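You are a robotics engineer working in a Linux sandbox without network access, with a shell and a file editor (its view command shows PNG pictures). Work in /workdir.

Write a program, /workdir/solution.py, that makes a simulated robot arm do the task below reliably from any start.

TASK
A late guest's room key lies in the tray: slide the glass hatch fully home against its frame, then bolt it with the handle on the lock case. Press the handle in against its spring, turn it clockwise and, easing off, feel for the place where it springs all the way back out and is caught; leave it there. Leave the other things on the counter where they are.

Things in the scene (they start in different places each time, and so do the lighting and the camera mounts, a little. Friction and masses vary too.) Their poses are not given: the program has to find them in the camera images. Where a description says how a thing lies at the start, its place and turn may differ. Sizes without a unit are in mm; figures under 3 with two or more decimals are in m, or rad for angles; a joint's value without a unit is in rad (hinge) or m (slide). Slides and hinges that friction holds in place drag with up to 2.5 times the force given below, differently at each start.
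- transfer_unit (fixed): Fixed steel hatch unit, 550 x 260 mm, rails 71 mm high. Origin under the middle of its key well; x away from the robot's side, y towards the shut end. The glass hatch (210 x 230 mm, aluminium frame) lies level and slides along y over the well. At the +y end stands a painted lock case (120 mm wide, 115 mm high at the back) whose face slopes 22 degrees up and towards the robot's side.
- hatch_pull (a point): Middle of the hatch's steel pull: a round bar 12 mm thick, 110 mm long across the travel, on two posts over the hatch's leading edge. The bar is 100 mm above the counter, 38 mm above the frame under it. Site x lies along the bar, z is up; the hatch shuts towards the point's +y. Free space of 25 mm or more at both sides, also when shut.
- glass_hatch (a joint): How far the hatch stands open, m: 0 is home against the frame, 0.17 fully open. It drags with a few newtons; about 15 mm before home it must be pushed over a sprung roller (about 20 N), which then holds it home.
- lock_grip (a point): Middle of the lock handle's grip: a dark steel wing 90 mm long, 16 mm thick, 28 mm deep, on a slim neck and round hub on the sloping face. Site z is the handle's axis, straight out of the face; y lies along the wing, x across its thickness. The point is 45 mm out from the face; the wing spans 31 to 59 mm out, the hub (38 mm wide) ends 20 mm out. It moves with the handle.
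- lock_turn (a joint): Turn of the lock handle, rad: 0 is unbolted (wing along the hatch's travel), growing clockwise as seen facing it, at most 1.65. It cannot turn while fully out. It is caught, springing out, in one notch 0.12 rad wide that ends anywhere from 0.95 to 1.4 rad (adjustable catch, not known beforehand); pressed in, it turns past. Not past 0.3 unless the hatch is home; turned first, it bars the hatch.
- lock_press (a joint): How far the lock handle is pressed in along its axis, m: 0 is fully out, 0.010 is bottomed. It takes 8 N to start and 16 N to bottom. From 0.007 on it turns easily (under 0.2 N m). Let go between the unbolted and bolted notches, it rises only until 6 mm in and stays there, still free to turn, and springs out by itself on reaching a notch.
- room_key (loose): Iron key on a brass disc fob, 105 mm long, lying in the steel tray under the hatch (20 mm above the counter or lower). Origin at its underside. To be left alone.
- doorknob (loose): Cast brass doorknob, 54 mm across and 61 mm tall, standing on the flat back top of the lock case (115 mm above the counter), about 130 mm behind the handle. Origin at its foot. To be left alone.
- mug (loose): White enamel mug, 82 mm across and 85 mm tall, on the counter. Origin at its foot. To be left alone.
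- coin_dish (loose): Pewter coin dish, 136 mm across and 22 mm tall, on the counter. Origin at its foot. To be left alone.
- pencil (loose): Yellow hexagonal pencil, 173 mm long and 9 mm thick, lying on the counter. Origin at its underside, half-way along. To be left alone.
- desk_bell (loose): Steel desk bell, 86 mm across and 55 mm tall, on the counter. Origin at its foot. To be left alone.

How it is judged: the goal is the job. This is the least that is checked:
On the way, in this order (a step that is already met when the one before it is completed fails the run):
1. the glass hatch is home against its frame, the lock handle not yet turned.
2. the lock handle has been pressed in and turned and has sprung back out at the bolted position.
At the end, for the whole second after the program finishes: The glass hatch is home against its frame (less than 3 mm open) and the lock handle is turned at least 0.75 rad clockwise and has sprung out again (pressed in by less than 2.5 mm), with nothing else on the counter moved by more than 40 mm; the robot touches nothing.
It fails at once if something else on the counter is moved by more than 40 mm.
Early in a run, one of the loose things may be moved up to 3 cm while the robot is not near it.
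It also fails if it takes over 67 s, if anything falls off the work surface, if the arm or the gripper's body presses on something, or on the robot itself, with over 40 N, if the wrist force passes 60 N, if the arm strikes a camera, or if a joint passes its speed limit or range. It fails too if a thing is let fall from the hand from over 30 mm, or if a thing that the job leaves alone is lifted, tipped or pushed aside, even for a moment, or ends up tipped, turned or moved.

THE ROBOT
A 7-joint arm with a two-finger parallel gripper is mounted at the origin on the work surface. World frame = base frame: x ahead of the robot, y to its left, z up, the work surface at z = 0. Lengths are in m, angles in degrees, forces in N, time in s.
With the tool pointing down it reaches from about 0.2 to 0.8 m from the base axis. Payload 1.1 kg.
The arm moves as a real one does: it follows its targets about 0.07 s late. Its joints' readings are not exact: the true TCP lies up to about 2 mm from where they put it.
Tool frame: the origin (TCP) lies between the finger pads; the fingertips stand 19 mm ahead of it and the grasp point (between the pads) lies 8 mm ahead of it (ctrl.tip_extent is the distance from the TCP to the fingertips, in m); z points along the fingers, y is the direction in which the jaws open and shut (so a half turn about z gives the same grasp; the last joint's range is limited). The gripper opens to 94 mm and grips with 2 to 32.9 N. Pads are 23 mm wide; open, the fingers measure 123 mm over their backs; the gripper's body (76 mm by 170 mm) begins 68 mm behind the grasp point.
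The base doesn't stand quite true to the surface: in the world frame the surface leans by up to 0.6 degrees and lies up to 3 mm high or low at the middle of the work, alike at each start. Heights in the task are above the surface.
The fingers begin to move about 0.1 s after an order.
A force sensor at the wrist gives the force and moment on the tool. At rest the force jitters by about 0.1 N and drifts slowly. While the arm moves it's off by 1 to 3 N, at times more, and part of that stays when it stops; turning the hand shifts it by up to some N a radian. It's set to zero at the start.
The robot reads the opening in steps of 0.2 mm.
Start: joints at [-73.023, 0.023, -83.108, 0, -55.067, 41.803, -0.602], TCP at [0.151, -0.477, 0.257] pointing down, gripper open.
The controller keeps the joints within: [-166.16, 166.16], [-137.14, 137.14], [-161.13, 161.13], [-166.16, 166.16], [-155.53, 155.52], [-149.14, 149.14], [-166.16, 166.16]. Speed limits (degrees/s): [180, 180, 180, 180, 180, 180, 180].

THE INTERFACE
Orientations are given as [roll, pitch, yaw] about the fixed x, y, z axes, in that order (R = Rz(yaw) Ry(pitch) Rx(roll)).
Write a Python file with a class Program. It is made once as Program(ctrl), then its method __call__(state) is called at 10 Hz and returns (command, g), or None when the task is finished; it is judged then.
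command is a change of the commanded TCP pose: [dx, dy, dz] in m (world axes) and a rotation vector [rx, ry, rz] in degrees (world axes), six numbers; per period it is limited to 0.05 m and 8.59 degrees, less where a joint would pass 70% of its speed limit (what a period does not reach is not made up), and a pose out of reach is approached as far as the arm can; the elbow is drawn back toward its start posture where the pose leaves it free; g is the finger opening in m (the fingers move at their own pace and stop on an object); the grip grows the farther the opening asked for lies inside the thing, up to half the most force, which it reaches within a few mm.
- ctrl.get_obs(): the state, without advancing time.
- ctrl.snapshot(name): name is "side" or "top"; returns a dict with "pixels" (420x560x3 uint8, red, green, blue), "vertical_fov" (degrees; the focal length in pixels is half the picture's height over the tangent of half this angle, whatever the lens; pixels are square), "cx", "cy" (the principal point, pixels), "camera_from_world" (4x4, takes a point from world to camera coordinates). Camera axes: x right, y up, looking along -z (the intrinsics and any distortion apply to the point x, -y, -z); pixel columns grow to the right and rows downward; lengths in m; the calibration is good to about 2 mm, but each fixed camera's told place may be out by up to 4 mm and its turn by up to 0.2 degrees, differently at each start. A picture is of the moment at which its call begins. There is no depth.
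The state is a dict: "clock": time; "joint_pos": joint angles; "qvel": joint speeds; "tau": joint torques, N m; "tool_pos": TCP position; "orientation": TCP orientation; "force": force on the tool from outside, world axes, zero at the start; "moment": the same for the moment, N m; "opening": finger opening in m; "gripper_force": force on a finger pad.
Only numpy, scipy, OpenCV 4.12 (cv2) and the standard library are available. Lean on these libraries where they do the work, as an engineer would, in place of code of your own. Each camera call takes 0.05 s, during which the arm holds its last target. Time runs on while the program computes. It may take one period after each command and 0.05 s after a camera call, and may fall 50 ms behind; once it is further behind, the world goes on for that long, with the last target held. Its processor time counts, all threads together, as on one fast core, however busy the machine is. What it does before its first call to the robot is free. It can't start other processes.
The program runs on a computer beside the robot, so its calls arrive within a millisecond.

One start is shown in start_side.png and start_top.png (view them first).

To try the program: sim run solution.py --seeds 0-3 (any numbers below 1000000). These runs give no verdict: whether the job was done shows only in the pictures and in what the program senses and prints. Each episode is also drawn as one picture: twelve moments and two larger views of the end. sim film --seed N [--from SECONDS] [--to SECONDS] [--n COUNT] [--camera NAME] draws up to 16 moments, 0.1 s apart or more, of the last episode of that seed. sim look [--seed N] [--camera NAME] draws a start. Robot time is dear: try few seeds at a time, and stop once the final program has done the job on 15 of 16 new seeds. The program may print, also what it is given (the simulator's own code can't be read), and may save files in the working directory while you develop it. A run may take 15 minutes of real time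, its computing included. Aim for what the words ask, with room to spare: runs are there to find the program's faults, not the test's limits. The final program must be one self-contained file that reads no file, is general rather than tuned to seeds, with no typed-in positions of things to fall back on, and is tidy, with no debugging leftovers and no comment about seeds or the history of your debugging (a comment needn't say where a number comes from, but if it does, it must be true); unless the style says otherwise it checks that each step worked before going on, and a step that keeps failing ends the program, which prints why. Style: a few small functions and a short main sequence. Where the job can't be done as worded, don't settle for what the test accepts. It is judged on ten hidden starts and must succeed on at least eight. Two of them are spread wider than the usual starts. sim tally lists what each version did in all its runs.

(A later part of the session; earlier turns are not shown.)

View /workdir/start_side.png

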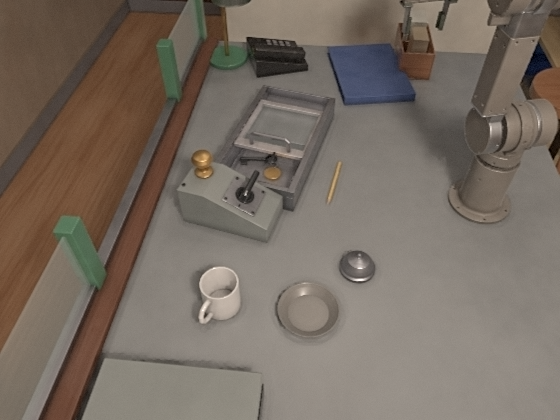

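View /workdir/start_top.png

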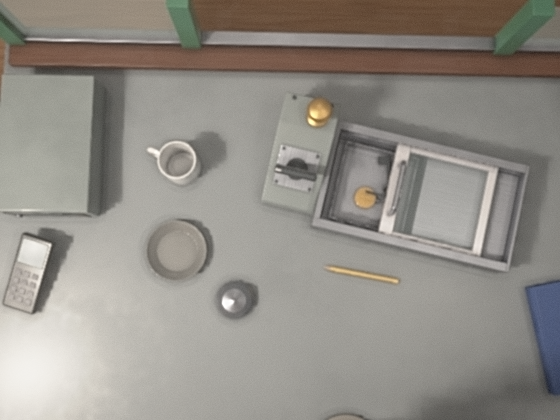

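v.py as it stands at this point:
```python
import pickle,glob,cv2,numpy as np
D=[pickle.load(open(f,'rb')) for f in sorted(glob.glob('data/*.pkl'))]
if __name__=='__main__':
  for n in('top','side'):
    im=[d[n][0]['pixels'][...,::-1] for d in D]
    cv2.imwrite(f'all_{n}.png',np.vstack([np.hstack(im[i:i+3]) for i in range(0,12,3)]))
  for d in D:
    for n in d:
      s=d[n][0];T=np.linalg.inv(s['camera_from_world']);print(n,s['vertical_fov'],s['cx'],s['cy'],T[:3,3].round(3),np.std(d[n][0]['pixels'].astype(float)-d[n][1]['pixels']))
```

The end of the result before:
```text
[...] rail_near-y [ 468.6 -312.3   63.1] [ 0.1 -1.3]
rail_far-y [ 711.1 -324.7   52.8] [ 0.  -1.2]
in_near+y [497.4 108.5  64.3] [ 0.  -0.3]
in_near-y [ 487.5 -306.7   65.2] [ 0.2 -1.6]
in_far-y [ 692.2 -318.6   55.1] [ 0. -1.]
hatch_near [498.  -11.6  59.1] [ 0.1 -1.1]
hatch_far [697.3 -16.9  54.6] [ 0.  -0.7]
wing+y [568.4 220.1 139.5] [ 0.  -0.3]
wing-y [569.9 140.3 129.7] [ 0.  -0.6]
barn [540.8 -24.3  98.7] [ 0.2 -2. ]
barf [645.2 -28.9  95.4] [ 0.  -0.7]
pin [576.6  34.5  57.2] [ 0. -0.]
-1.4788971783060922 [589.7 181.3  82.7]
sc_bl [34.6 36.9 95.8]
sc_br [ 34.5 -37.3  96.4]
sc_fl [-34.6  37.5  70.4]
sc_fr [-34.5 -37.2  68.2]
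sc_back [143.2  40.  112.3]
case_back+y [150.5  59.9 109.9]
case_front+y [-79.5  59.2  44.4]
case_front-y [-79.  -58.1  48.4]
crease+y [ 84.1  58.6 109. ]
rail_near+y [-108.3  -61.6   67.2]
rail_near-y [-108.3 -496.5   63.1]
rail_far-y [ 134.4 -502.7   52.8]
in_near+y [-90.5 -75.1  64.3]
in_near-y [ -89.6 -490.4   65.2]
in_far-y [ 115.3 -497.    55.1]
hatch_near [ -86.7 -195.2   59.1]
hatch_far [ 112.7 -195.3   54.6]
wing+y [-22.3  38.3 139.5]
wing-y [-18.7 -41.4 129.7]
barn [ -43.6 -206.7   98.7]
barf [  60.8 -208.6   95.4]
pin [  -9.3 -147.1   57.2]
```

```bash
cd /workdir; cat > vis.py <<'E'
import cv2, numpy as np, time
from scipy.ndimage import map_coordinates
from scipy.optimize import minimize
from v import D
np.set_printoptions(suppress=True,precision=2,linewidth=160)
T=np.tan(np.radians(22))
def Rz(a): return np.array([[np.cos(a),-np.sin(a),0],[np.sin(a),np.cos(a),0],[0,0,1]])
class View:
    def __init__(s,shots):
        a=shots[0];f=a['pixels'].shape[0]/2/np.tan(np.radians(a['vertical_fov'])/2)
        s.P=np.array([[f,0,a['cx']],[0,f,a['cy']],[0,0,1]])@np.diag([1,-1,-1])@a['camera_from_world'][:3]
        s.rgb=np.mean([x['pixels'] for x in shots],0).astype(np.float32)
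        s.g=np.log(s.rgb.mean(2)+10)
        b=cv2.GaussianBlur(s.g,(0,0),.7)
        s.gx=cv2.Sobel(b,-1,1,0,scale=1/8);s.gy=cv2.Sobel(b,-1,0,1,scale=1/8)
    def proj(s,X):
        q=X@s.P[:,:3].T+s.P[:,3];return q[...,:2]/q[...,2:]
    def plan(s,im,o,yaw,z,step,shape):
        R=Rz(yaw);M=np.eye(4)[:,:3]*0;M[:3,0]=R[:,0]*step;M[:3,1]=R[:,1]*step;M[:,2]=[o[0],o[1],z,1]
        return cv2.warpPerspective(im,s.P@M,shape,flags=cv2.INTER_LINEAR|cv2.WARP_INVERSE_MAP,borderMode=cv2.BORDER_REPLICATE)
def coarse(v):
    st=.003;best=[]
    tx=np.zeros((188,92),np.float32);ty=tx.copy()
    px=lambda x,y:(int(round((x+114)/3)),int(round((y+496)/3)))
    for x in(-108,-90,114,132): cv2.line(tx,px(x,-490),px(x,-75),1)
    for x in(-43,43): cv2.line(tx,px(x,-45),px(x,45),1)
    for y,a,b in((-75,-90,114),(-490,-108,132),(60,-79,150),(45,-42,42),(-45,-42,42)): cv2.line(ty,px(a,y),px(b,y),1)
    for yaw in np.radians(np.arange(-45,46,1.5)):
        o=np.array([.55,0,0])-Rz(yaw)@[.4,.75,0]
        im=v.plan(v.g,o,yaw,.071,st,(267,450))
        ax=np.abs(cv2.Sobel(im,-1,1,0,scale=1/8));ay=np.abs(cv2.Sobel(im,-1,0,1,scale=1/8))
        ex=cv2.GaussianBlur(np.tanh((ax-ay)/.04),(0,0),.8)
        sc=cv2.matchTemplate(ex,tx-2*ty,cv2.TM_CCORR)
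        _,m,_,l=cv2.minMaxLoc(sc)
        p=o+Rz(yaw)@[l[0]*st+.114,l[1]*st+.496,0]
        best.append((m,p[0],p[1],yaw))
    return np.array(sorted(best)[::-1])
if __name__=='__main__':
    out=[];ps=[]
    for d in D:
        v=View(d['top']);t=time.process_time();b=coarse(v);print(b[:3].ravel(),b[8,0],time.process_time()-t)
        p=b[0,1:];ps.append(p);o=np.r_[p[:2],0]-Rz(p[2])@[.15,.52,0]
        out.append(v.plan(v.rgb,o,p[2],.071,.001,(330,620))[...,::-1])
    np.save('p0.npy',ps)
    cv2.imwrite('z1.png',np.vstack([np.hstack(out[:6]),np.hstack(out[6:])]))
E
python3 vis.py
```

View /workdir/z1.png

```text
[631.62   0.62   0.02  -0.13 612.04   0.62   0.02  -0.16 553.14   0.6    0.04  -0.08] 483.11572265625 0.3659429190000001
[612.75   0.62  -0.14   0.03 594.     0.63  -0.14   0.   583.14   0.64  -0.14  -0.03] 490.8582763671875 0.3581452540000001
[869.97   0.63   0.15   0.03 814.18   0.62   0.15   0.05 732.19   0.63   0.15   0.  ] 534.560791015625 0.3771635899999999
[776.63   0.65   0.14  -0.05 695.79   0.62   0.14  -0.03 667.47   0.63   0.14  -0.08] 506.535888671875 0.3686001929999998
[845.57   0.59   0.18  -0.03 769.16   0.58   0.18   0.   768.1    0.59   0.19  -0.05] 555.354248046875 0.3792704419999997
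[753.35   0.6    0.2   -0.03 747.42   0.6    0.21  -0.05 674.88   0.59   0.21   0.  ] 510.6799011230469 0.35592019800000063
[871.6    0.59   0.06   0.1  805.17   0.6    0.06   0.08 736.99   0.58   0.06   0.13] 511.23223876953125 0.3670146870000002
[730.13   0.53   0.22  -0.1  715.15   0.52   0.22  -0.08 627.91   0.52   0.23  -0.05] 508.0283203125 0.3619202569999995
[852.13   0.55   0.2    0.29 827.91   0.54   0.19   0.31 751.71   0.53   0.19   0.34] 553.135498046875 0.4028681829999998
[793.27   0.52   0.15   0.16 751.21   0.53   0.16   0.13 682.87   0.52   0.15   0.18] 503.51971435546875 0.3706669869999999
[804.72   0.61   0.07   0.   760.78   0.62   0.07  -0.03 692.3    0.6    0.07   0.03] 506.68048095703125 0.37712389
[724.32   0.63  -0.01  -0.26 692.59   0.64  -0.01  -0.29 626.85   0.63  -0.01  -0.24] 498.4080505371094 0.375365897
[ WARN:0@6.598] global loadsave.cpp:1063 imwrite_ Unsupported depth image for selected encoder is fallbacked to CV_8U.
```

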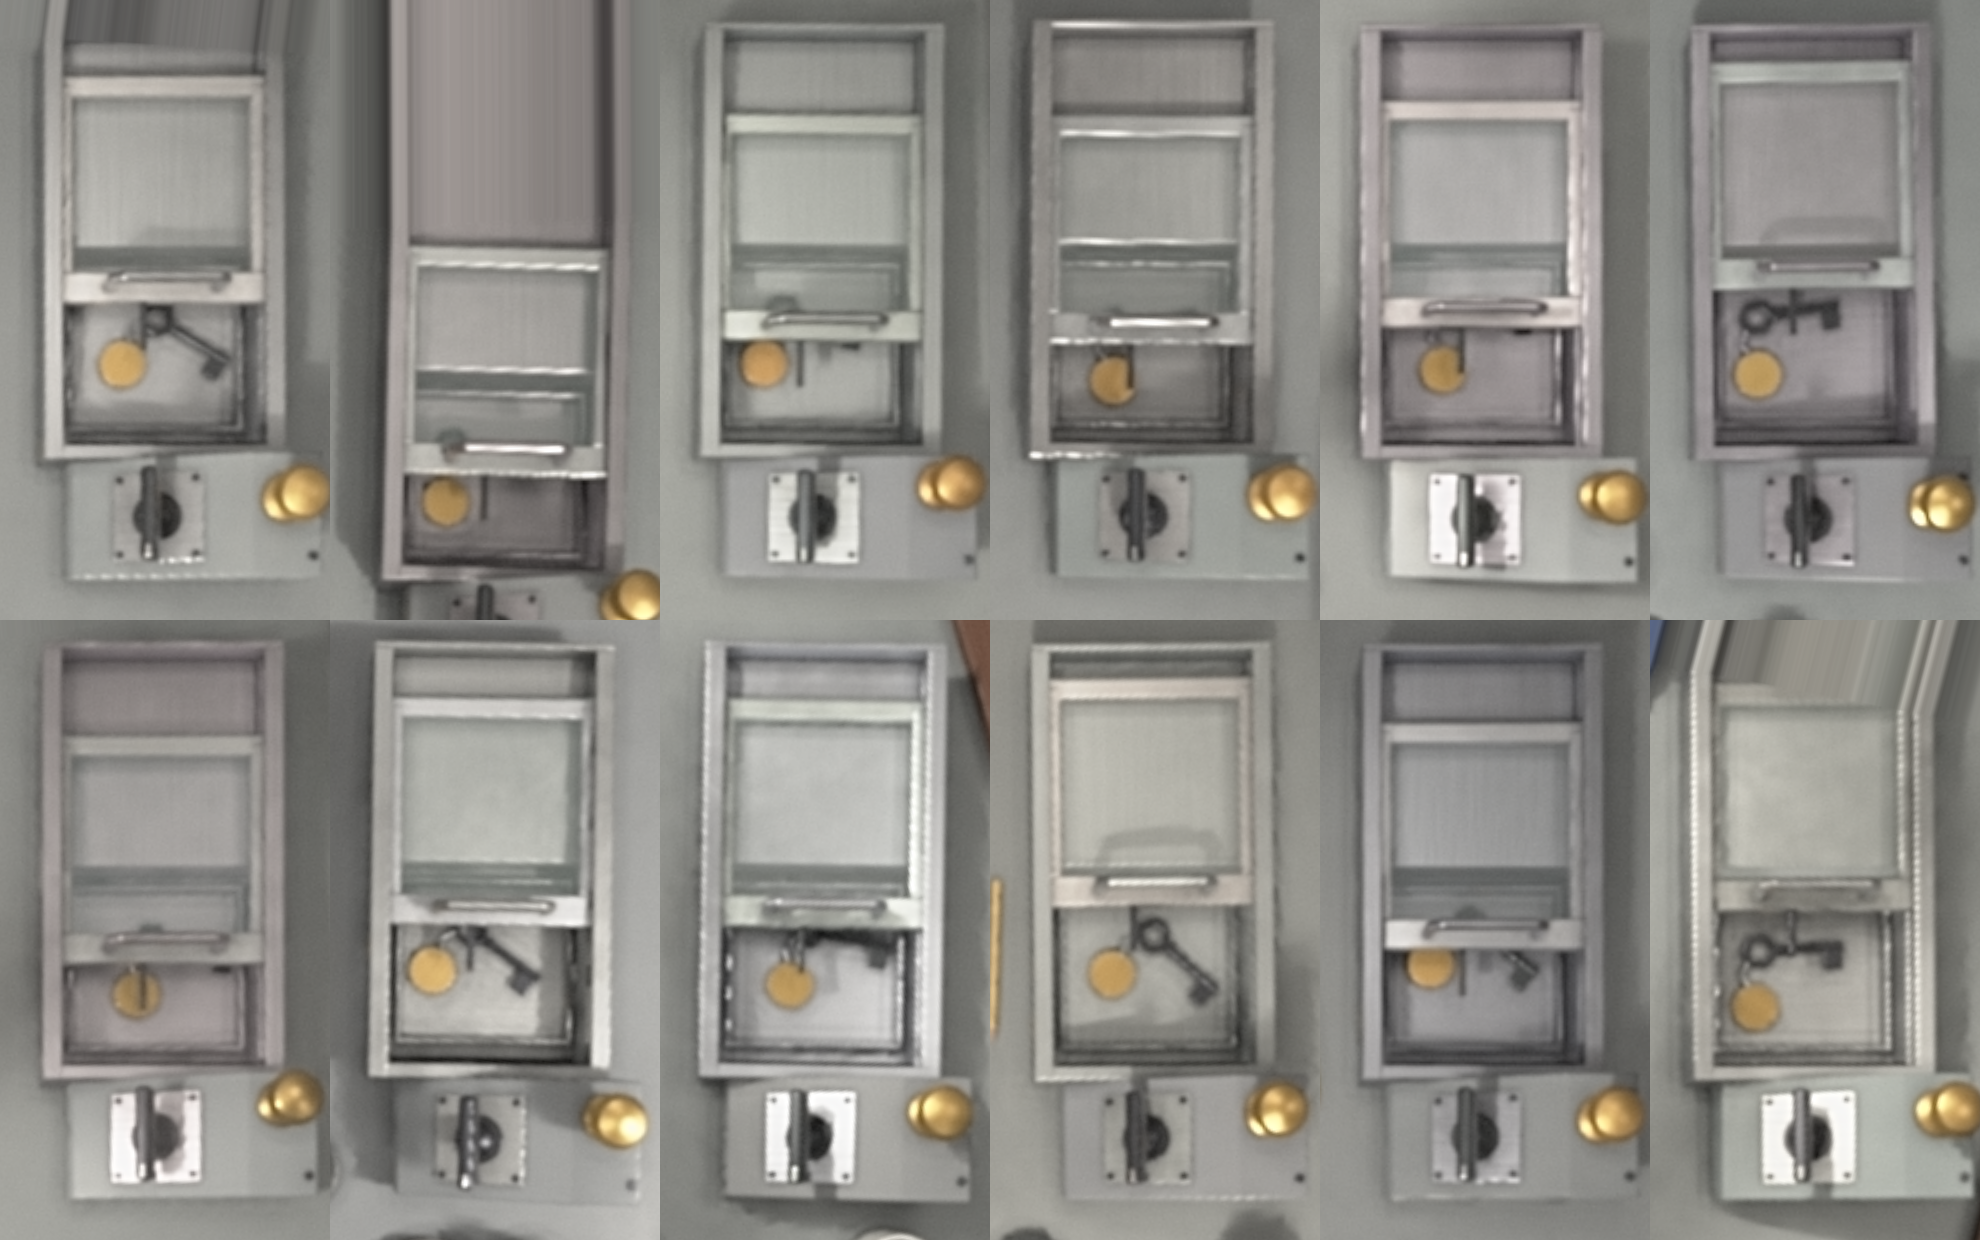

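```bash
cd /workdir; cat > bun.py <<'E'
from vis import *
G=dict(xo0=-108,xi0=-90,xi1=114,xo1=132,yi=-75,yend=-490,yc=60,xf=-79,xb=150,xcr=82,sx=37,sy=37,sz=2.5,ph=46,bx=143,by=40,wx=0,yc2=-60)
c22,s22=np.cos(np.radians(22)),np.sin(np.radians(22))
def model(G):
    g=type('g',(),G);z0=115-g.xcr*T;zf=z0+g.xf*T
    F=lambda u,y,h:(u*c22-h*s22,y,z0+u*s22+h*c22)
    both=[((x,g.yend,71),(x,g.yi,71)) for x in(g.xo0,g.xi0,g.xi1,g.xo1)]+[((g.xo0,g.yend,71),(g.xo1,g.yend,71)),
     ((g.xf,g.yc,zf),(g.xcr,g.yc,115)),((g.xcr,g.yc,115),(g.xb,g.yc,115)),((g.xf,g.yc,zf),(g.xf,g.yc2,zf)),((g.xb,g.yc,115),(g.xb,0,115))]
    p=g.ph;both+=[(F(-p,-p,g.sz),F(-p,p,g.sz)),(F(p,-p,g.sz),F(p,p,g.sz)),(F(-p,p,g.sz),F(p,p,g.sz)),(F(-p,-p,g.sz),F(p,-p,g.sz))]
    top=both+[((g.xi0,g.yi,71),(g.xi1,g.yi,71))]
    side=both+[((g.xf,g.yc,0),(g.xb,g.yc,0)),((g.xf,g.yc,0),(g.xf,g.yc,zf)),((g.xb,g.yc,0),(g.xb,g.yc,115))]
    dots=[F(a*g.sx,b*g.sy,g.sz+1) for a in(-1,1) for b in(-1,1)]+[(g.bx,g.by,116)]
    def samp(S):
        X=[];Dd=[]
        for a,b in S:
            a=np.array(a,float);b=np.array(b,float);n=30 if abs(a[1]-b[1])>300 else 12
            X.append(a+np.linspace(.08,.92,n)[:,None]*(b-a));Dd.append(np.tile((b-a)/np.linalg.norm(b-a),(n,1)))
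        return np.vstack(X)/1e3,np.vstack(Dd)/1e3
    return [samp(top),samp(side)],np.array(dots)/1e3,F
def at(im,uv): return map_coordinates(im,uv.T[::-1],order=1)
def score(v,k,M,p,off=(0,0)):
    R=Rz(p[2]);o=np.r_[p[:2],0];X,Dd=M[0][k];a=v.proj(X@R.T+o);t=v.proj((X+Dd)@R.T+o)-a;t/=np.linalg.norm(t,axis=1)[:,None];a=a+off
    e=np.abs(at(v.gx,a)*t[:,1]-at(v.gy,a)*t[:,0])
    return np.log1p(e/.04).mean()+.5*np.log1p(np.maximum(at(v.dot,v.proj(M[1]@R.T+o)+off),0)/.04).mean()
V=[[View(d['top']),View(d['side'])] for d in D]
for vs in V:
    for v in vs: v.dot=cv2.GaussianBlur(v.g,(0,0),2)-cv2.GaussianBlur(v.g,(0,0),.9)
ps=np.load('p0.npy');ps[1,1]+=.122
def nm(f,x0,st): return minimize(lambda x:-f(x),x0,method='Nelder-Mead',options=dict(initial_simplex=np.vstack([x0,x0+np.diag(st)]),xatol=1e-4,fatol=1e-4))
M=model(G);rng=np.random.default_rng(0)
Q=np.zeros((12,2,3))
for i in range(12):
  for k in range(2):
    r=min((nm(lambda p:score(V[i][k],k,M,p),(ps[i] if k==0 else Q[i,0])+rng.normal(size=3)*[.004,.004,.015],[.003,.003,.01]) for _ in range(12)),key=lambda r:r.fun);Q[i,k]=r.x
for it in range(4):
    for key in G:
        if key in('wx',):continue
        c=G[key]+np.arange(-4,4.1,.5)
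        s=[]
        for x in c:
            M=model({**G,key:x});s.append(sum(score(V[i][k],k,M,Q[i,k]) for i in range(12) for k in range(2)))
        G[key]=float(c[np.argmax(s)])
    M=model(G);S=np.zeros((12,2))
    for i in range(12):
      for k in range(2):
        r=min((nm(lambda p:score(V[i][k],k,M,p),Q[i,k]+rng.normal(size=3)*[.002,.002,.005],[.002,.002,.01]) for _ in range(3)),key=lambda r:r.fun);Q[i,k]=r.x;S[i,k]=-r.fun
    print(G,S.sum())
print(np.c_[Q[:,0]*[1e3,1e3,57.3],(Q[:,1]-Q[:,0])*[1e3,1e3,57.3],S]);np.save('Q.npy',Q)
rows=[]
for k in range(2):
  row=[]
  for i in(0,4,7,8):
    v=V[i][k];p=Q[i,k];R=Rz(p[2]);o=np.r_[p[:2],0];im=cv2.resize(v.rgb[...,::-1].astype(np.uint8),None,fx=4,fy=4,interpolation=cv2.INTER_CUBIC)
    F=M[2];w=np.array([F(a,b,59) for a in(-8,8) for b in(-45,0,45)])/1e3
    for X,c in((M[0][k][0],(0,0,255)),(M[1],(0,255,0)),(w,(255,255,0))):
      for u in v.proj(X@R.T+o): cv2.circle(im,tuple(((u+.5)*4-.5).round().astype(int)),1,c,-1)
    c=(v.proj(np.array([.02,-.15 if k==0 else -.13,.07])@R.T+o)*4).astype(float)
    row.append(cv2.getRectSubPix(im,(960,700),tuple(c)))
  rows.append(np.vstack(row[:3]))
cv2.imwrite('z1.png',np.hstack(rows))
E
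time python3 bun.py
```

View /workdir/z1.png

```text
{'xo0': -109.0, 'xi0': -90.0, 'xi1': 114.0, 'xo1': 132.0, 'yi': -72.5, 'yend': -487.5, 'yc': 61.0, 'xf': -79.5, 'xb': 150.0, 'xcr': 81.0, 'sx': 37.0, 'sy': 37.0, 'sz': 2.0, 'ph': 43.5, 'bx': 142.0, 'by': 40.5, 'wx': 0, 'yc2': -62.0} 46.67983818081028
{'xo0': -109.0, 'xi0': -90.5, 'xi1': 113.5, 'xo1': 131.5, 'yi': -72.5, 'yend': -487.0, 'yc': 61.5, 'xf': -80.0, 'xb': 149.5, 'xcr': 80.5, 'sx': 37.0, 'sy': 37.0, 'sz': 2.0, 'ph': 43.5, 'bx': 142.0, 'by': 40.5, 'wx': 0, 'yc2': -60.5} 46.79070787238763
{'xo0': -109.5, 'xi0': -90.5, 'xi1': 113.5, 'xo1': 131.5, 'yi': -72.5, 'yend': -487.0, 'yc': 62.0, 'xf': -80.0, 'xb': 149.5, 'xcr': 80.5, 'sx': 37.0, 'sy': 37.0, 'sz': 2.0, 'ph': 43.5, 'bx': 142.0, 'by': 40.5, 'wx': 0, 'yc2': -61.0} 46.80476949872193
{'xo0': -109.5, 'xi0': -90.5, 'xi1': 113.5, 'xo1': 131.0, 'yi': -72.0, 'yend': -487.0, 'yc': 62.0, 'xf': -80.0, 'xb': 149.5, 'xcr': 80.5, 'sx': 37.0, 'sy': 37.0, 'sz': 2.0, 'ph': 43.5, 'bx': 142.0, 'by': 40.5, 'wx': 0, 'yc2': -61.0} 46.82638446096585
[[619.33  16.46  -7.82  -6.91   0.36   0.3    1.92   1.91]
 [625.91 -15.14   2.86  -0.68  -1.     0.24   1.79   2.13]
 [626.59 150.2    1.67   1.38  -8.1   -0.15   1.94   1.88]
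 [646.71 132.8   -2.91   0.95   2.51   0.35   1.96   1.81]
 [588.47 181.08  -1.89   2.95   2.27   0.35   2.03   1.9 ]
 [602.28 201.77  -2.37   1.05  -1.86   0.29   1.88   1.97]
 [591.66  57.03   5.68   2.02  -0.1   -0.2    1.93   2.09]
 [526.82 220.67  -5.17   2.28   0.19   0.21   2.     2.22]
 [545.67 194.18  17.18  -2.91  -5.3    0.05   2.2    1.81]
 [529.6  153.65   8.49  -4.32   5.93  -0.1    2.03   1.8 ]
 [614.7   64.02  -0.25  -1.27   6.37  -0.04   1.92   1.75]
 [638.3   -8.49 -15.67   8.3   -4.18   0.86   2.06   1.9 ]]

real	0m22.798s
user	0m20.230s
sys	0m3.903s
```

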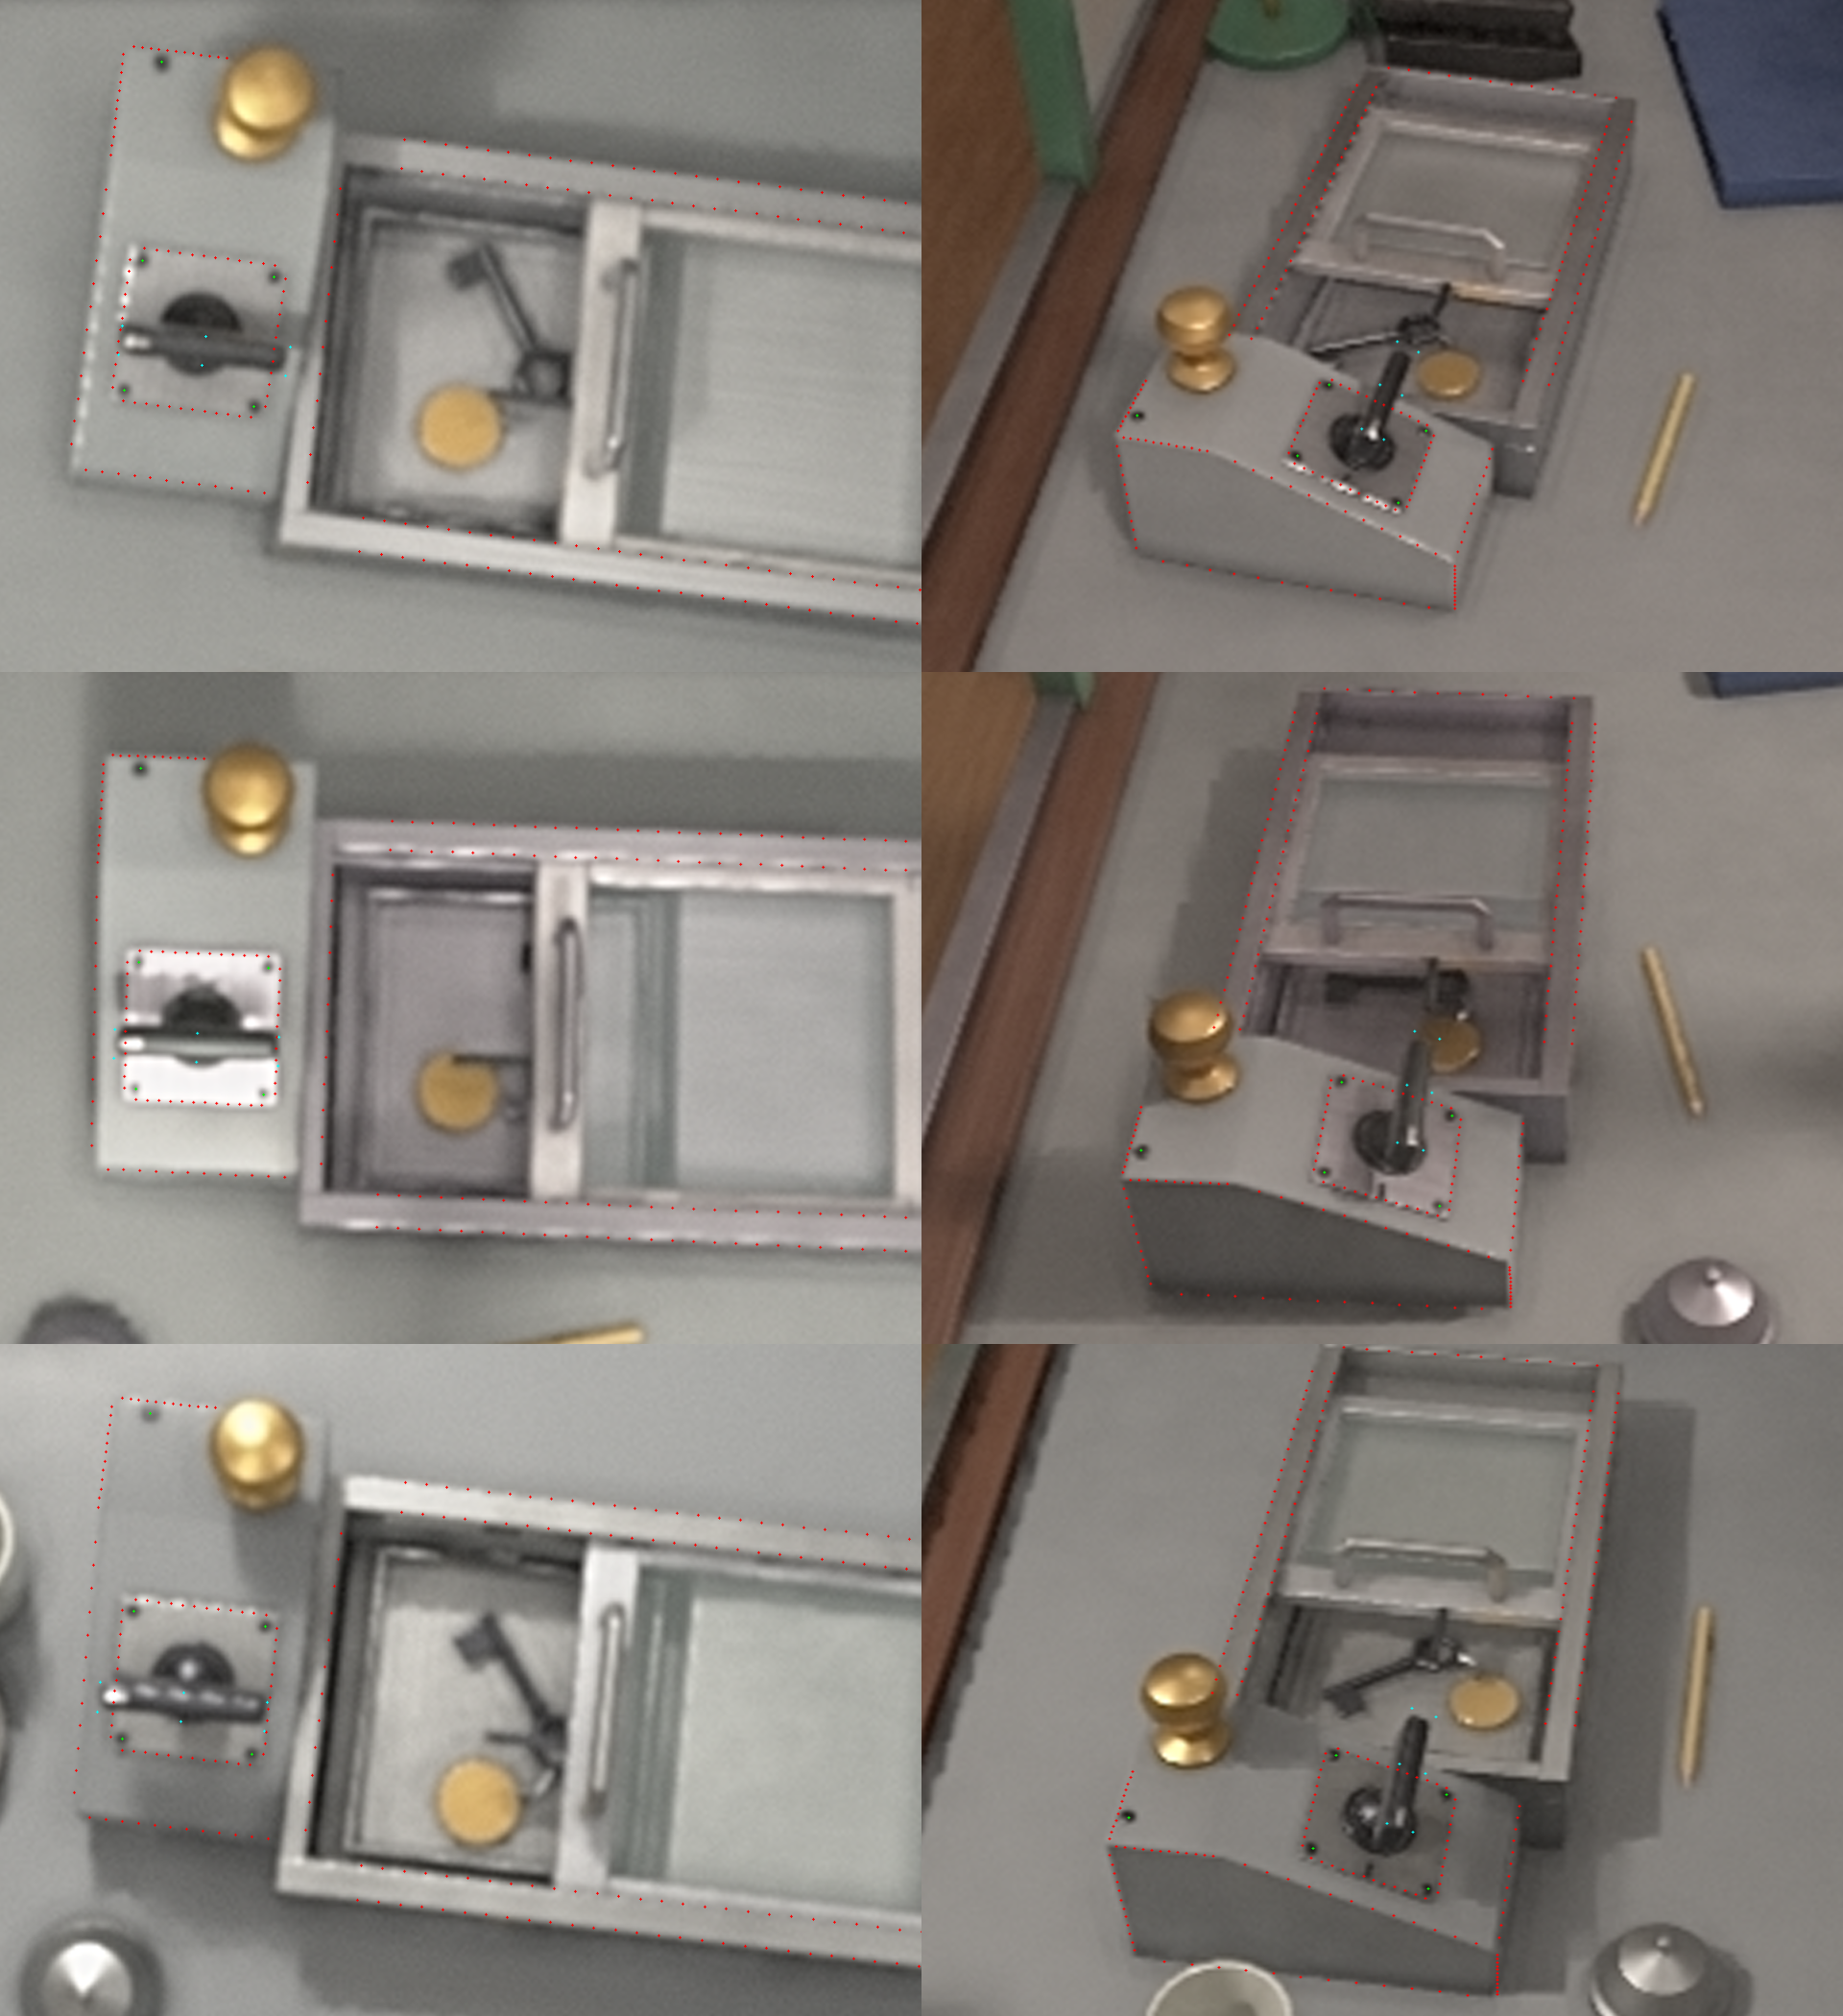

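```bash
cd /workdir; cat > head.py <<'E'
"""Slide the glass hatch home, then bolt it with the press-and-turn handle.

The unit is found by fitting a model of its edges to both cameras; the contact
work is guided by the wrist force sensor.

Unit frame: origin on the counter under the handle's foot, x away from the robot's
side, y towards the shut end, z up. Lengths are in m, angles in rad, forces in N.
"""
import cv2
import numpy as np
from scipy.ndimage import map_coordinates
from scipy.optimize import minimize
from scipy.spatial.transform import Rotation

# The unit's shape, from the task's description and measured in the camera pictures.
SLOPE = np.radians(22)
FACE_CENTRE = np.array([0, 0, 0.0825])
FACE_UP = np.array([np.cos(SLOPE), 0, np.sin(SLOPE)])
FACE_NORMAL = np.array([-np.sin(SLOPE), 0, np.cos(SLOPE)])
RAIL_XS, RAIL_Z = (-0.1095, -0.0905, 0.1135, 0.131), 0.071
FRAME_Y, FAR_END_Y = -0.072, -0.487
HATCH_Z, HATCH_TRAVEL = 0.062, 0.17
PULL_HOME = np.array([0.011, -0.087, 0.100])
X, Y, Z = np.eye(3)


class Failure(Exception):
    """A step did not work; the message says why."""


# ---------------------------------------------------------------- vision

def on_face(up, along, out):
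    """Point of the unit frame, given relative to the handle's foot on the sloping face."""
    return FACE_CENTRE + up * FACE_UP + along * Y + out * FACE_NORMAL


def to_world(poses, points):
    """Unit-frame points (n, 3) in the world, for one or many poses (..., [x, y, yaw])."""
    x, y, yaw = np.moveaxis(np.asarray(poses)[..., None], -2, 0)
    px, py, pz = np.atleast_2d(points).T
    cos, sin = np.cos(yaw), np.sin(yaw)
    return np.stack([x + cos * px - sin * py, y + sin * px + cos * py, pz + 0 * x], -1)


def sample_edges(segments):
    """Points along the segments, and the same points a little further along."""
    points, ahead = [], []
    for a, b in np.array(segments, float):
        length = np.linalg.norm(b - a)
        points.append(a + np.linspace(0.08, 0.92, 30 if length > 0.3 else 12)[:, None] * (b - a))
        ahead.append(points[-1] + 0.001 * (b - a) / length)
    return np.vstack(points), np.vstack(ahead)


def unit_edges(camera):
    """The unit's fixed edges that this camera sees."""
    front, crease, back = (np.array([x, 0.0615, z]) for x, z in
                           ((-0.080, 0.050), (0.0805, 0.115), (0.1495, 0.115)))
    plate = [on_face(0.0435 * a, 0.0435 * b, 0.002) for a, b in ((1, 1), (1, -1), (-1, -1), (-1, 1))]
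    edges = [((x, FAR_END_Y, RAIL_Z), (x, FRAME_Y, RAIL_Z)) for x in RAIL_XS]
    edges += [((RAIL_XS[0], FAR_END_Y, RAIL_Z), (RAIL_XS[3], FAR_END_Y, RAIL_Z)),
              (front, crease), (crease, back), (front, front * [1, -1, 1]), (back, back * [1, 0, 1])]
    edges += zip(plate, plate[1:] + plate[:1])
    if camera == "top":
        edges += [((RAIL_XS[1], FRAME_Y, RAIL_Z), (RAIL_XS[2], FRAME_Y, RAIL_Z))]
    else:
        front_foot, back_foot = front * [1, 1, 0], back * [1, 1, 0]
        edges += [(front_foot, back_foot), (front_foot, front), (back_foot, back)]
    return sample_edges(edges)


SCREWS = np.array([on_face(0.037 * a, 0.037 * b, 0.003) for a in (-1, 1) for b in (-1, 1)]
                  + [(0.142, 0.0405, 0.116)])


def lookup(image, pixels):
    return map_coordinates(image, [pixels[..., 1], pixels[..., 0]], order=1)


class View:
    """A camera's picture, as log brightness, with the measures that the model is fitted to."""

    def __init__(self, ctrl, camera):
        shots = [ctrl.snapshot(camera) for _ in range(2)]
        shot = shots[0]
        focal = shot["pixels"].shape[0] / 2 / np.tan(np.radians(shot["vertical_fov"]) / 2)
        lens = np.array([[focal, 0, -shot["cx"]], [0, -focal, -shot["cy"]], [0, 0, -1]])
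        self.matrix = lens @ np.asarray(shot["camera_from_world"])[:3]
        self.grey = np.log(np.mean([s["pixels"] for s in shots], (0, 3)) + 10).astype(np.float32)
        smooth = self.blur(0.7)
        self.grad_u = cv2.Sobel(smooth, -1, 1, 0, scale=1 / 8)
        self.grad_v = cv2.Sobel(smooth, -1, 0, 1, scale=1 / 8)
        self.dark_spots = np.maximum(self.blur(2) - self.blur(0.9), 0)
        self.edges = unit_edges(camera)

    def blur(self, sigma):
        return cv2.GaussianBlur(self.grey, (0, 0), sigma)

    def project(self, poses, points):
        q = to_world(poses, points) @ self.matrix[:, :3].T + self.matrix[:, 3]
        return q[..., :2] / q[..., 2:]

    def contrast(self, poses, edges):
        """Signed brightness gradient across each edge point."""
        pixels = self.project(poses, edges[0])
        along = self.project(poses, edges[1]) - pixels
        along /= np.linalg.norm(along, axis=-1, keepdims=True)
        return lookup(self.grad_u, pixels) * along[..., 1] - lookup(self.grad_v, pixels) * along[..., 0]

    def match(self, poses):
        """How well the unit's edges and screws agree with the picture at these poses."""
        edges = np.abs(self.contrast(poses, self.edges))
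        screws = lookup(self.dark_spots, self.project(poses, SCREWS))
        return np.log1p(edges / 0.04).mean(-1) + 0.5 * np.log1p(screws / 0.04).mean(-1)


def rough_poses(view, count=4):
    """Likely poses of the unit: its rails and dark handle, matched in plan views at many yaws."""
    cell, corner = 0.003, np.array([-0.114, -0.495])

    def index(x, y):
        return tuple(int(i) for i in np.round((np.array([x, y]) - corner) / cell))

    rails = np.zeros((188, 92), np.float32)
    for x in RAIL_XS:
        cv2.line(rails, index(x, FAR_END_Y), index(x, FRAME_Y), 1)
    for y in (FAR_END_Y, FRAME_Y):
        cv2.line(rails, index(RAIL_XS[1], y), index(RAIL_XS[2], y), -2)
    handle = np.zeros_like(rails)
    cv2.circle(handle, index(0, 0), 15, 1, -1)
    handle *= -0.5 / handle.sum()
    hub = cv2.circle(np.zeros_like(rails), index(0, 0), 6, 1, -1)
    handle = 2 * handle + hub / hub.sum()

    found = []
    for yaw in np.radians(np.arange(-51, 52, 1.5)):
        grid = (0.55, 0, yaw)
        origin, right, down = to_world(grid, [-0.4, -0.8, RAIL_Z] + cell * np.array([0 * X, X, Y]))
        to_plan = np.vstack([np.column_stack([right - origin, down - origin, origin]), [0, 0, 1]])
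        plan = cv2.warpPerspective(view.grey, view.matrix @ to_plan, (267, 450),
                                   flags=cv2.INTER_LINEAR | cv2.WARP_INVERSE_MAP, borderValue=np.nan)
        lengthwise = np.abs(cv2.Sobel(plan, -1, 1, 0)) - np.abs(cv2.Sobel(plan, -1, 0, 1))
        lengthwise = cv2.GaussianBlur(np.nan_to_num(np.tanh(lengthwise / 0.32)), (0, 0), 0.8)
        score = (cv2.matchTemplate(lengthwise, rails, cv2.TM_CCORR)
                 - 400 * cv2.matchTemplate(np.nan_to_num(plan, nan=view.grey.mean()), handle, cv2.TM_CCORR))
        _, best, _, place = cv2.minMaxLoc(score)
        centre = to_world((*origin[:2], yaw), [*(cell * np.array(place) - corner), 0])[0]
        found.append((best, centre[0], centre[1], yaw))
    return np.array(sorted(found, reverse=True))[:count, 1:]


def refine_pose(view, guesses):
    """The best matching pose near any of the guesses, and its match."""
    shifts = np.arange(-0.014, 0.0141, 0.002)
    grid = np.stack(np.meshgrid(shifts, shifts, np.radians([-0.8, 0, 0.8])), -1).reshape(-1, 3)
    poses = np.vstack([guess + grid for guess in guesses])
    start = poses[np.argmax(view.match(poses))]
    simplex = np.vstack([start, start + np.diag([0.002, 0.002, 0.01])])
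    fit = minimize(lambda pose: -view.match(pose), start, method="Nelder-Mead",
                   options={"initial_simplex": simplex})
    return fit.x, -fit.fun


def hatch_opening(views, poses):
    """How far the hatch stands open, from the edges of its bright frame."""
    openings = np.arange(-0.01, HATCH_TRAVEL + 0.012, 0.001)
    score = 0
    for view, pose in zip(views, poses):
        slid = np.column_stack([to_world(pose, -openings[:, None] * Y)[:, :2], pose[2] + 0 * openings])
        for behind, sign, weight in ((0, -1, 2), (0.029, 1, 1), (0.212, -1, 0.5), (0.230, 1, 0.5)):
            y = FRAME_Y - behind
            edge = sample_edges([((-0.085, y, HATCH_Z), (0.108, y, HATCH_Z))])
            score = score + weight * np.tanh(sign * view.contrast(slid, edge) / 0.06).mean(-1)
    return openings[np.argmax(score)], score


def locate(ctrl):
    """The unit's pose (x, y, yaw) and the hatch's opening."""
    for _ in range(3):
        top, side = View(ctrl, "top"), View(ctrl, "side")
        top_pose, top_match = refine_pose(top, rough_poses(top))
        side_pose, side_match = refine_pose(side, [top_pose])
        gap = np.abs(top_pose - side_pose)
        if min(top_match, side_match) > 1.3 and np.all(gap < [0.02, 0.02, 0.04]):
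            pose = 0.6 * top_pose + 0.4 * side_pose
            return pose, hatch_opening((top, side), (top_pose, side_pose))[0]
    raise Failure("the hatch unit was not found in the pictures")
E
cat > tv.py <<'E'
from head import *
from v import D
import time
np.set_printoptions(suppress=True,precision=2,linewidth=170)
class C:
    def __init__(s,d): s.d=d;s.i=0
    def snapshot(s,n): s.i+=1;return s.d[n][s.i%2]
out=[]
for d in D:
    t=time.process_time();c=C(d);top,side=View(c,'top'),View(c,'side');r=rough_poses(top);p,m=refine_pose(top,r);q,n=refine_pose(side,[p])
    o,s=hatch_opening((top,side),(p,q));i=np.argmax(s);s2=s.copy();s2[max(0,i-8):i+8]=-9
    k=[1e3,1e3,57.3]
    print(p*k,(r[0]-p)*k,(q-p)*k,np.array([m,n,top.match(p+[.01,.02,0]),o*1e3,hatch_opening([top],[p])[0]*1e3,hatch_opening([side],[q])[0]*1e3,s.max(),s2.max(),time.process_time()-t]))
    row=[]
    for v,pp,nn in((top,p,'top'),(side,q,'side')):
        im=cv2.resize(d[nn][0]['pixels'][...,::-1],None,fx=3,fy=3,interpolation=cv2.INTER_CUBIC)
        u=(v.project(pp,PULL_HOME-o*Y+np.linspace(-.05,.05,5)[:,None]*X)+.5)*3-.5
        for a in u: cv2.circle(im,tuple(a.round().astype(int)),1,(0,0,255),-1)
        row.append(cv2.getRectSubPix(im,(240,240),tuple(u[2])))
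    out.append(np.hstack(row))
cv2.imwrite('z1.png',np.vstack([np.hstack(out[i:i+4]) for i in range(0,len(out)//4*4,4)]))
E
python3 tv.py
```

View /workdir/z1.png

```text
[619.35  16.89  -7.81] [-1.25  2.38  0.31] [-6.95 -0.03  0.31] [  1.92   1.9    0.39 141.   146.   126.     2.77   2.45   4.27]
[625.89 -15.2    2.88] [-1.1   2.09  0.12] [-0.67 -0.76  0.22] [ 1.79  2.13  0.35 95.   95.   82.    6.1   3.09  3.98]
[626.55 150.2    1.68] [-0.45 -0.15 -0.18] [ 1.4  -8.07 -0.15] [  1.94   1.88   0.36 105.   105.    90.     3.89   2.39   1.06]
[646.72 132.81  -2.9 ] [-0.72 -1.65 -0.1 ] [0.98 2.52 0.34] [  1.96   1.8    0.39  99.   101.    85.     4.6    4.39   1.07]
[588.46 181.09  -1.88] [ 6.12  0.83 -1.12] [2.96 2.3  0.33] [  2.04   1.9    0.47 118.   120.   106.     4.17   2.21   2.8 ]
[602.26 201.78  -2.38] [ 2.41  0.64 -0.62] [ 0.98 -1.44  0.32] [  1.88   1.97   0.42 156.   158.   142.     4.34   4.1    1.05]
[591.68  57.03   5.68] [-3.67  2.27  0.32] [ 2.01 -0.07 -0.2 ] [  1.94   2.09   0.42 129.   104.    90.     2.81   2.16   1.39]
[526.82 220.74  -5.16] [ 3.1  -0.43 -0.84] [2.28 0.27 0.2 ] [  2.     2.21   0.42 139.   141.   135.     5.92   3.05   1.05]
[545.65 194.22  17.19] [ 2.06  0.13 -0.68] [-2.9  -5.31  0.04] [  2.21   1.82   0.67 138.   139.   133.     5.23   2.21   1.21]
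[529.52 153.64   8.5 ] [ 2.36 -0.7  -1.  ] [-4.27  6.2  -0.12] [  2.03   1.8    0.46 160.   162.   141.     4.39   3.02   0.85]
[614.69  64.03  -0.26] [-2.69  2.97  0.26] [-1.27  6.4  -0.02] [  1.92   1.75   0.45 116.   118.   101.     4.1    2.51   0.83]
[638.29  -8.35 -15.67] [ 2.44  1.29 -0.84] [ 7.99 -3.2  -0.23] [  2.06   1.98   0.7  182.   159.   139.     2.36   1.77   1.09]
```

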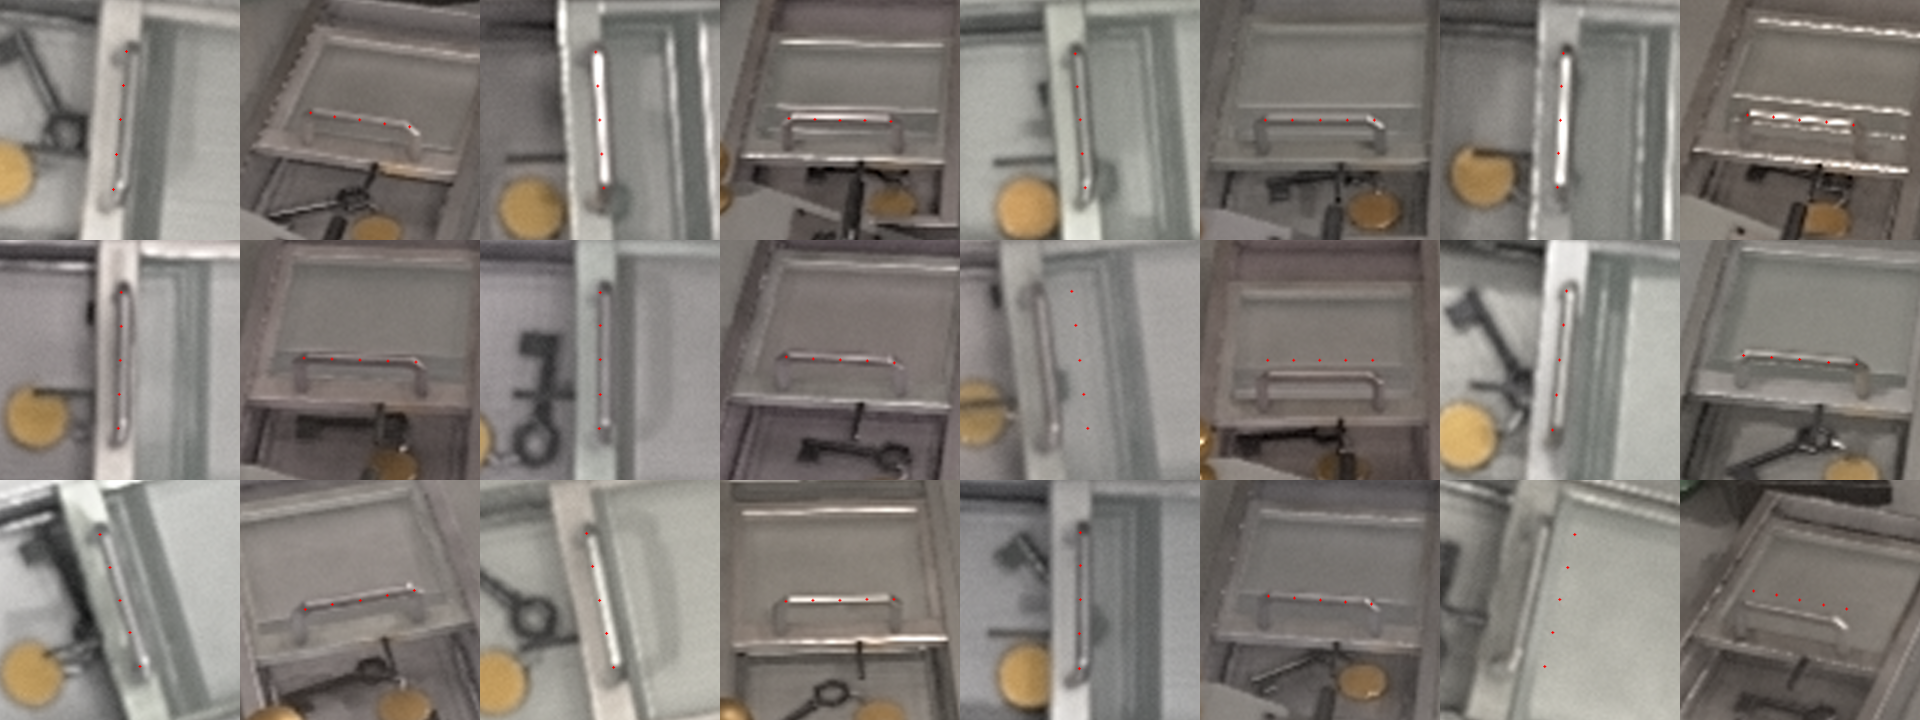

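```bash
cd /workdir; sed -i 's/^from head import \*/from head import *; cv2.setNumThreads(1)/' tv.py; cat > pr.py <<'E'
from head import *
from v import D
cv2.setNumThreads(1)
class C:
    def __init__(s,d): s.d=d;s.i=0
    def snapshot(s,n): s.i+=1;return s.d[n][s.i%2]
ys=np.arange(-.025,.25,.001);A=[[],[]]
for d in D:
    c=C(d);top,side=View(c,'top'),View(c,'side');r=rough_poses(top);p,m=refine_pose(top,r);q,n=refine_pose(side,[p])
    o,s=hatch_opening((top,),(p,));i=np.argmax(s);s2=s.copy();s2[max(0,i-8):i+8]=-9;print(o,s.max(),s2.max())
    for k,(v,pp) in enumerate(((top,p),(side,q))):
        A[k].append([np.tanh(v.contrast(pp,sample_edges([((-.085,FRAME_Y-o-y,HATCH_Z),(.108,FRAME_Y-o-y,HATCH_Z))]))/.06).mean() for y in ys])
A=np.array(A)
for k in range(2):
    m=A[k].mean(0)
    for i in range(1,len(m)-1):
        if abs(m[i])>.2 and abs(m[i])>=max(abs(m[i-1]),abs(m[i+1])): print(k,round(ys[i],3),m[i].round(2),A[k,:,i].std().round(2))
E
python3 pr.py
```

```text
0.14599999999999985 3.362950256983119 1.4504816536966008
0.09499999999999992 3.7134018803466633 2.116478806305663
0.10499999999999991 3.360787771914216 1.8576459894851327
0.10099999999999991 3.523912638278947 2.670078425812032
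0.1199999999999999 2.7749199036781484 2.025818377790901
0.15799999999999986 3.3606414206213158 1.7590719035991602
0.10399999999999991 3.184131764044517 2.062999600683947
0.14099999999999988 3.124819925810869 1.9539301481146605
0.13899999999999987 3.7753041836200065 2.0095785052615507
0.16199999999999984 3.581608282472681 1.491886189886697
0.1179999999999999 3.43956757908807 1.8318752857718765
0.15899999999999984 2.646681418285277 1.935933760641309
0 -0.018 0.37 0.16
0 -0.01 0.34 0.24
0 0.001 -0.97 0.03
0 0.01 0.36 0.18
0 0.029 0.59 0.25
0 0.041 -0.29 0.31
0 0.1 -0.28 0.42
0 0.193 0.38 0.06
0 0.201 0.49 0.11
0 0.209 -0.89 0.13
0 0.228 0.91 0.21
0 0.237 -0.55 0.25
1 -0.009 -0.92 0.08
1 0.007 0.61 0.22
1 0.048 0.29 0.22
1 0.059 -0.44 0.29
1 0.176 0.5 0.08
1 0.195 -0.81 0.11
1 0.216 0.85 0.11
```

```bash
cd /workdir; sed -i 's/HATCH_TRAVEL = 0.062/HATCH_TRAVEL = 0.056/' head.py; python3 pr.py | tail -22
```

```text
0.16399999999999984 3.6255154679617387 1.5701185659683716
0.1189999999999999 3.501474181713541 1.8459200721518496
0.15999999999999984 2.746483765490271 1.928298121288402
0 -0.018 0.38 0.18
0 -0.01 0.34 0.24
0 0.001 -0.97 0.03
0 0.01 0.37 0.18
0 0.029 0.58 0.25
0 0.04 -0.28 0.31
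0 0.101 -0.29 0.43
0 0.194 0.38 0.06
0 0.202 0.5 0.13
0 0.21 -0.9 0.12
0 0.229 0.91 0.2
0 0.238 -0.56 0.25
1 -0.003 -0.93 0.08
1 0.013 0.62 0.21
1 0.053 0.27 0.22
1 0.064 -0.41 0.34
1 0.183 0.51 0.08
1 0.202 -0.82 0.11
1 0.223 0.85 0.11
```

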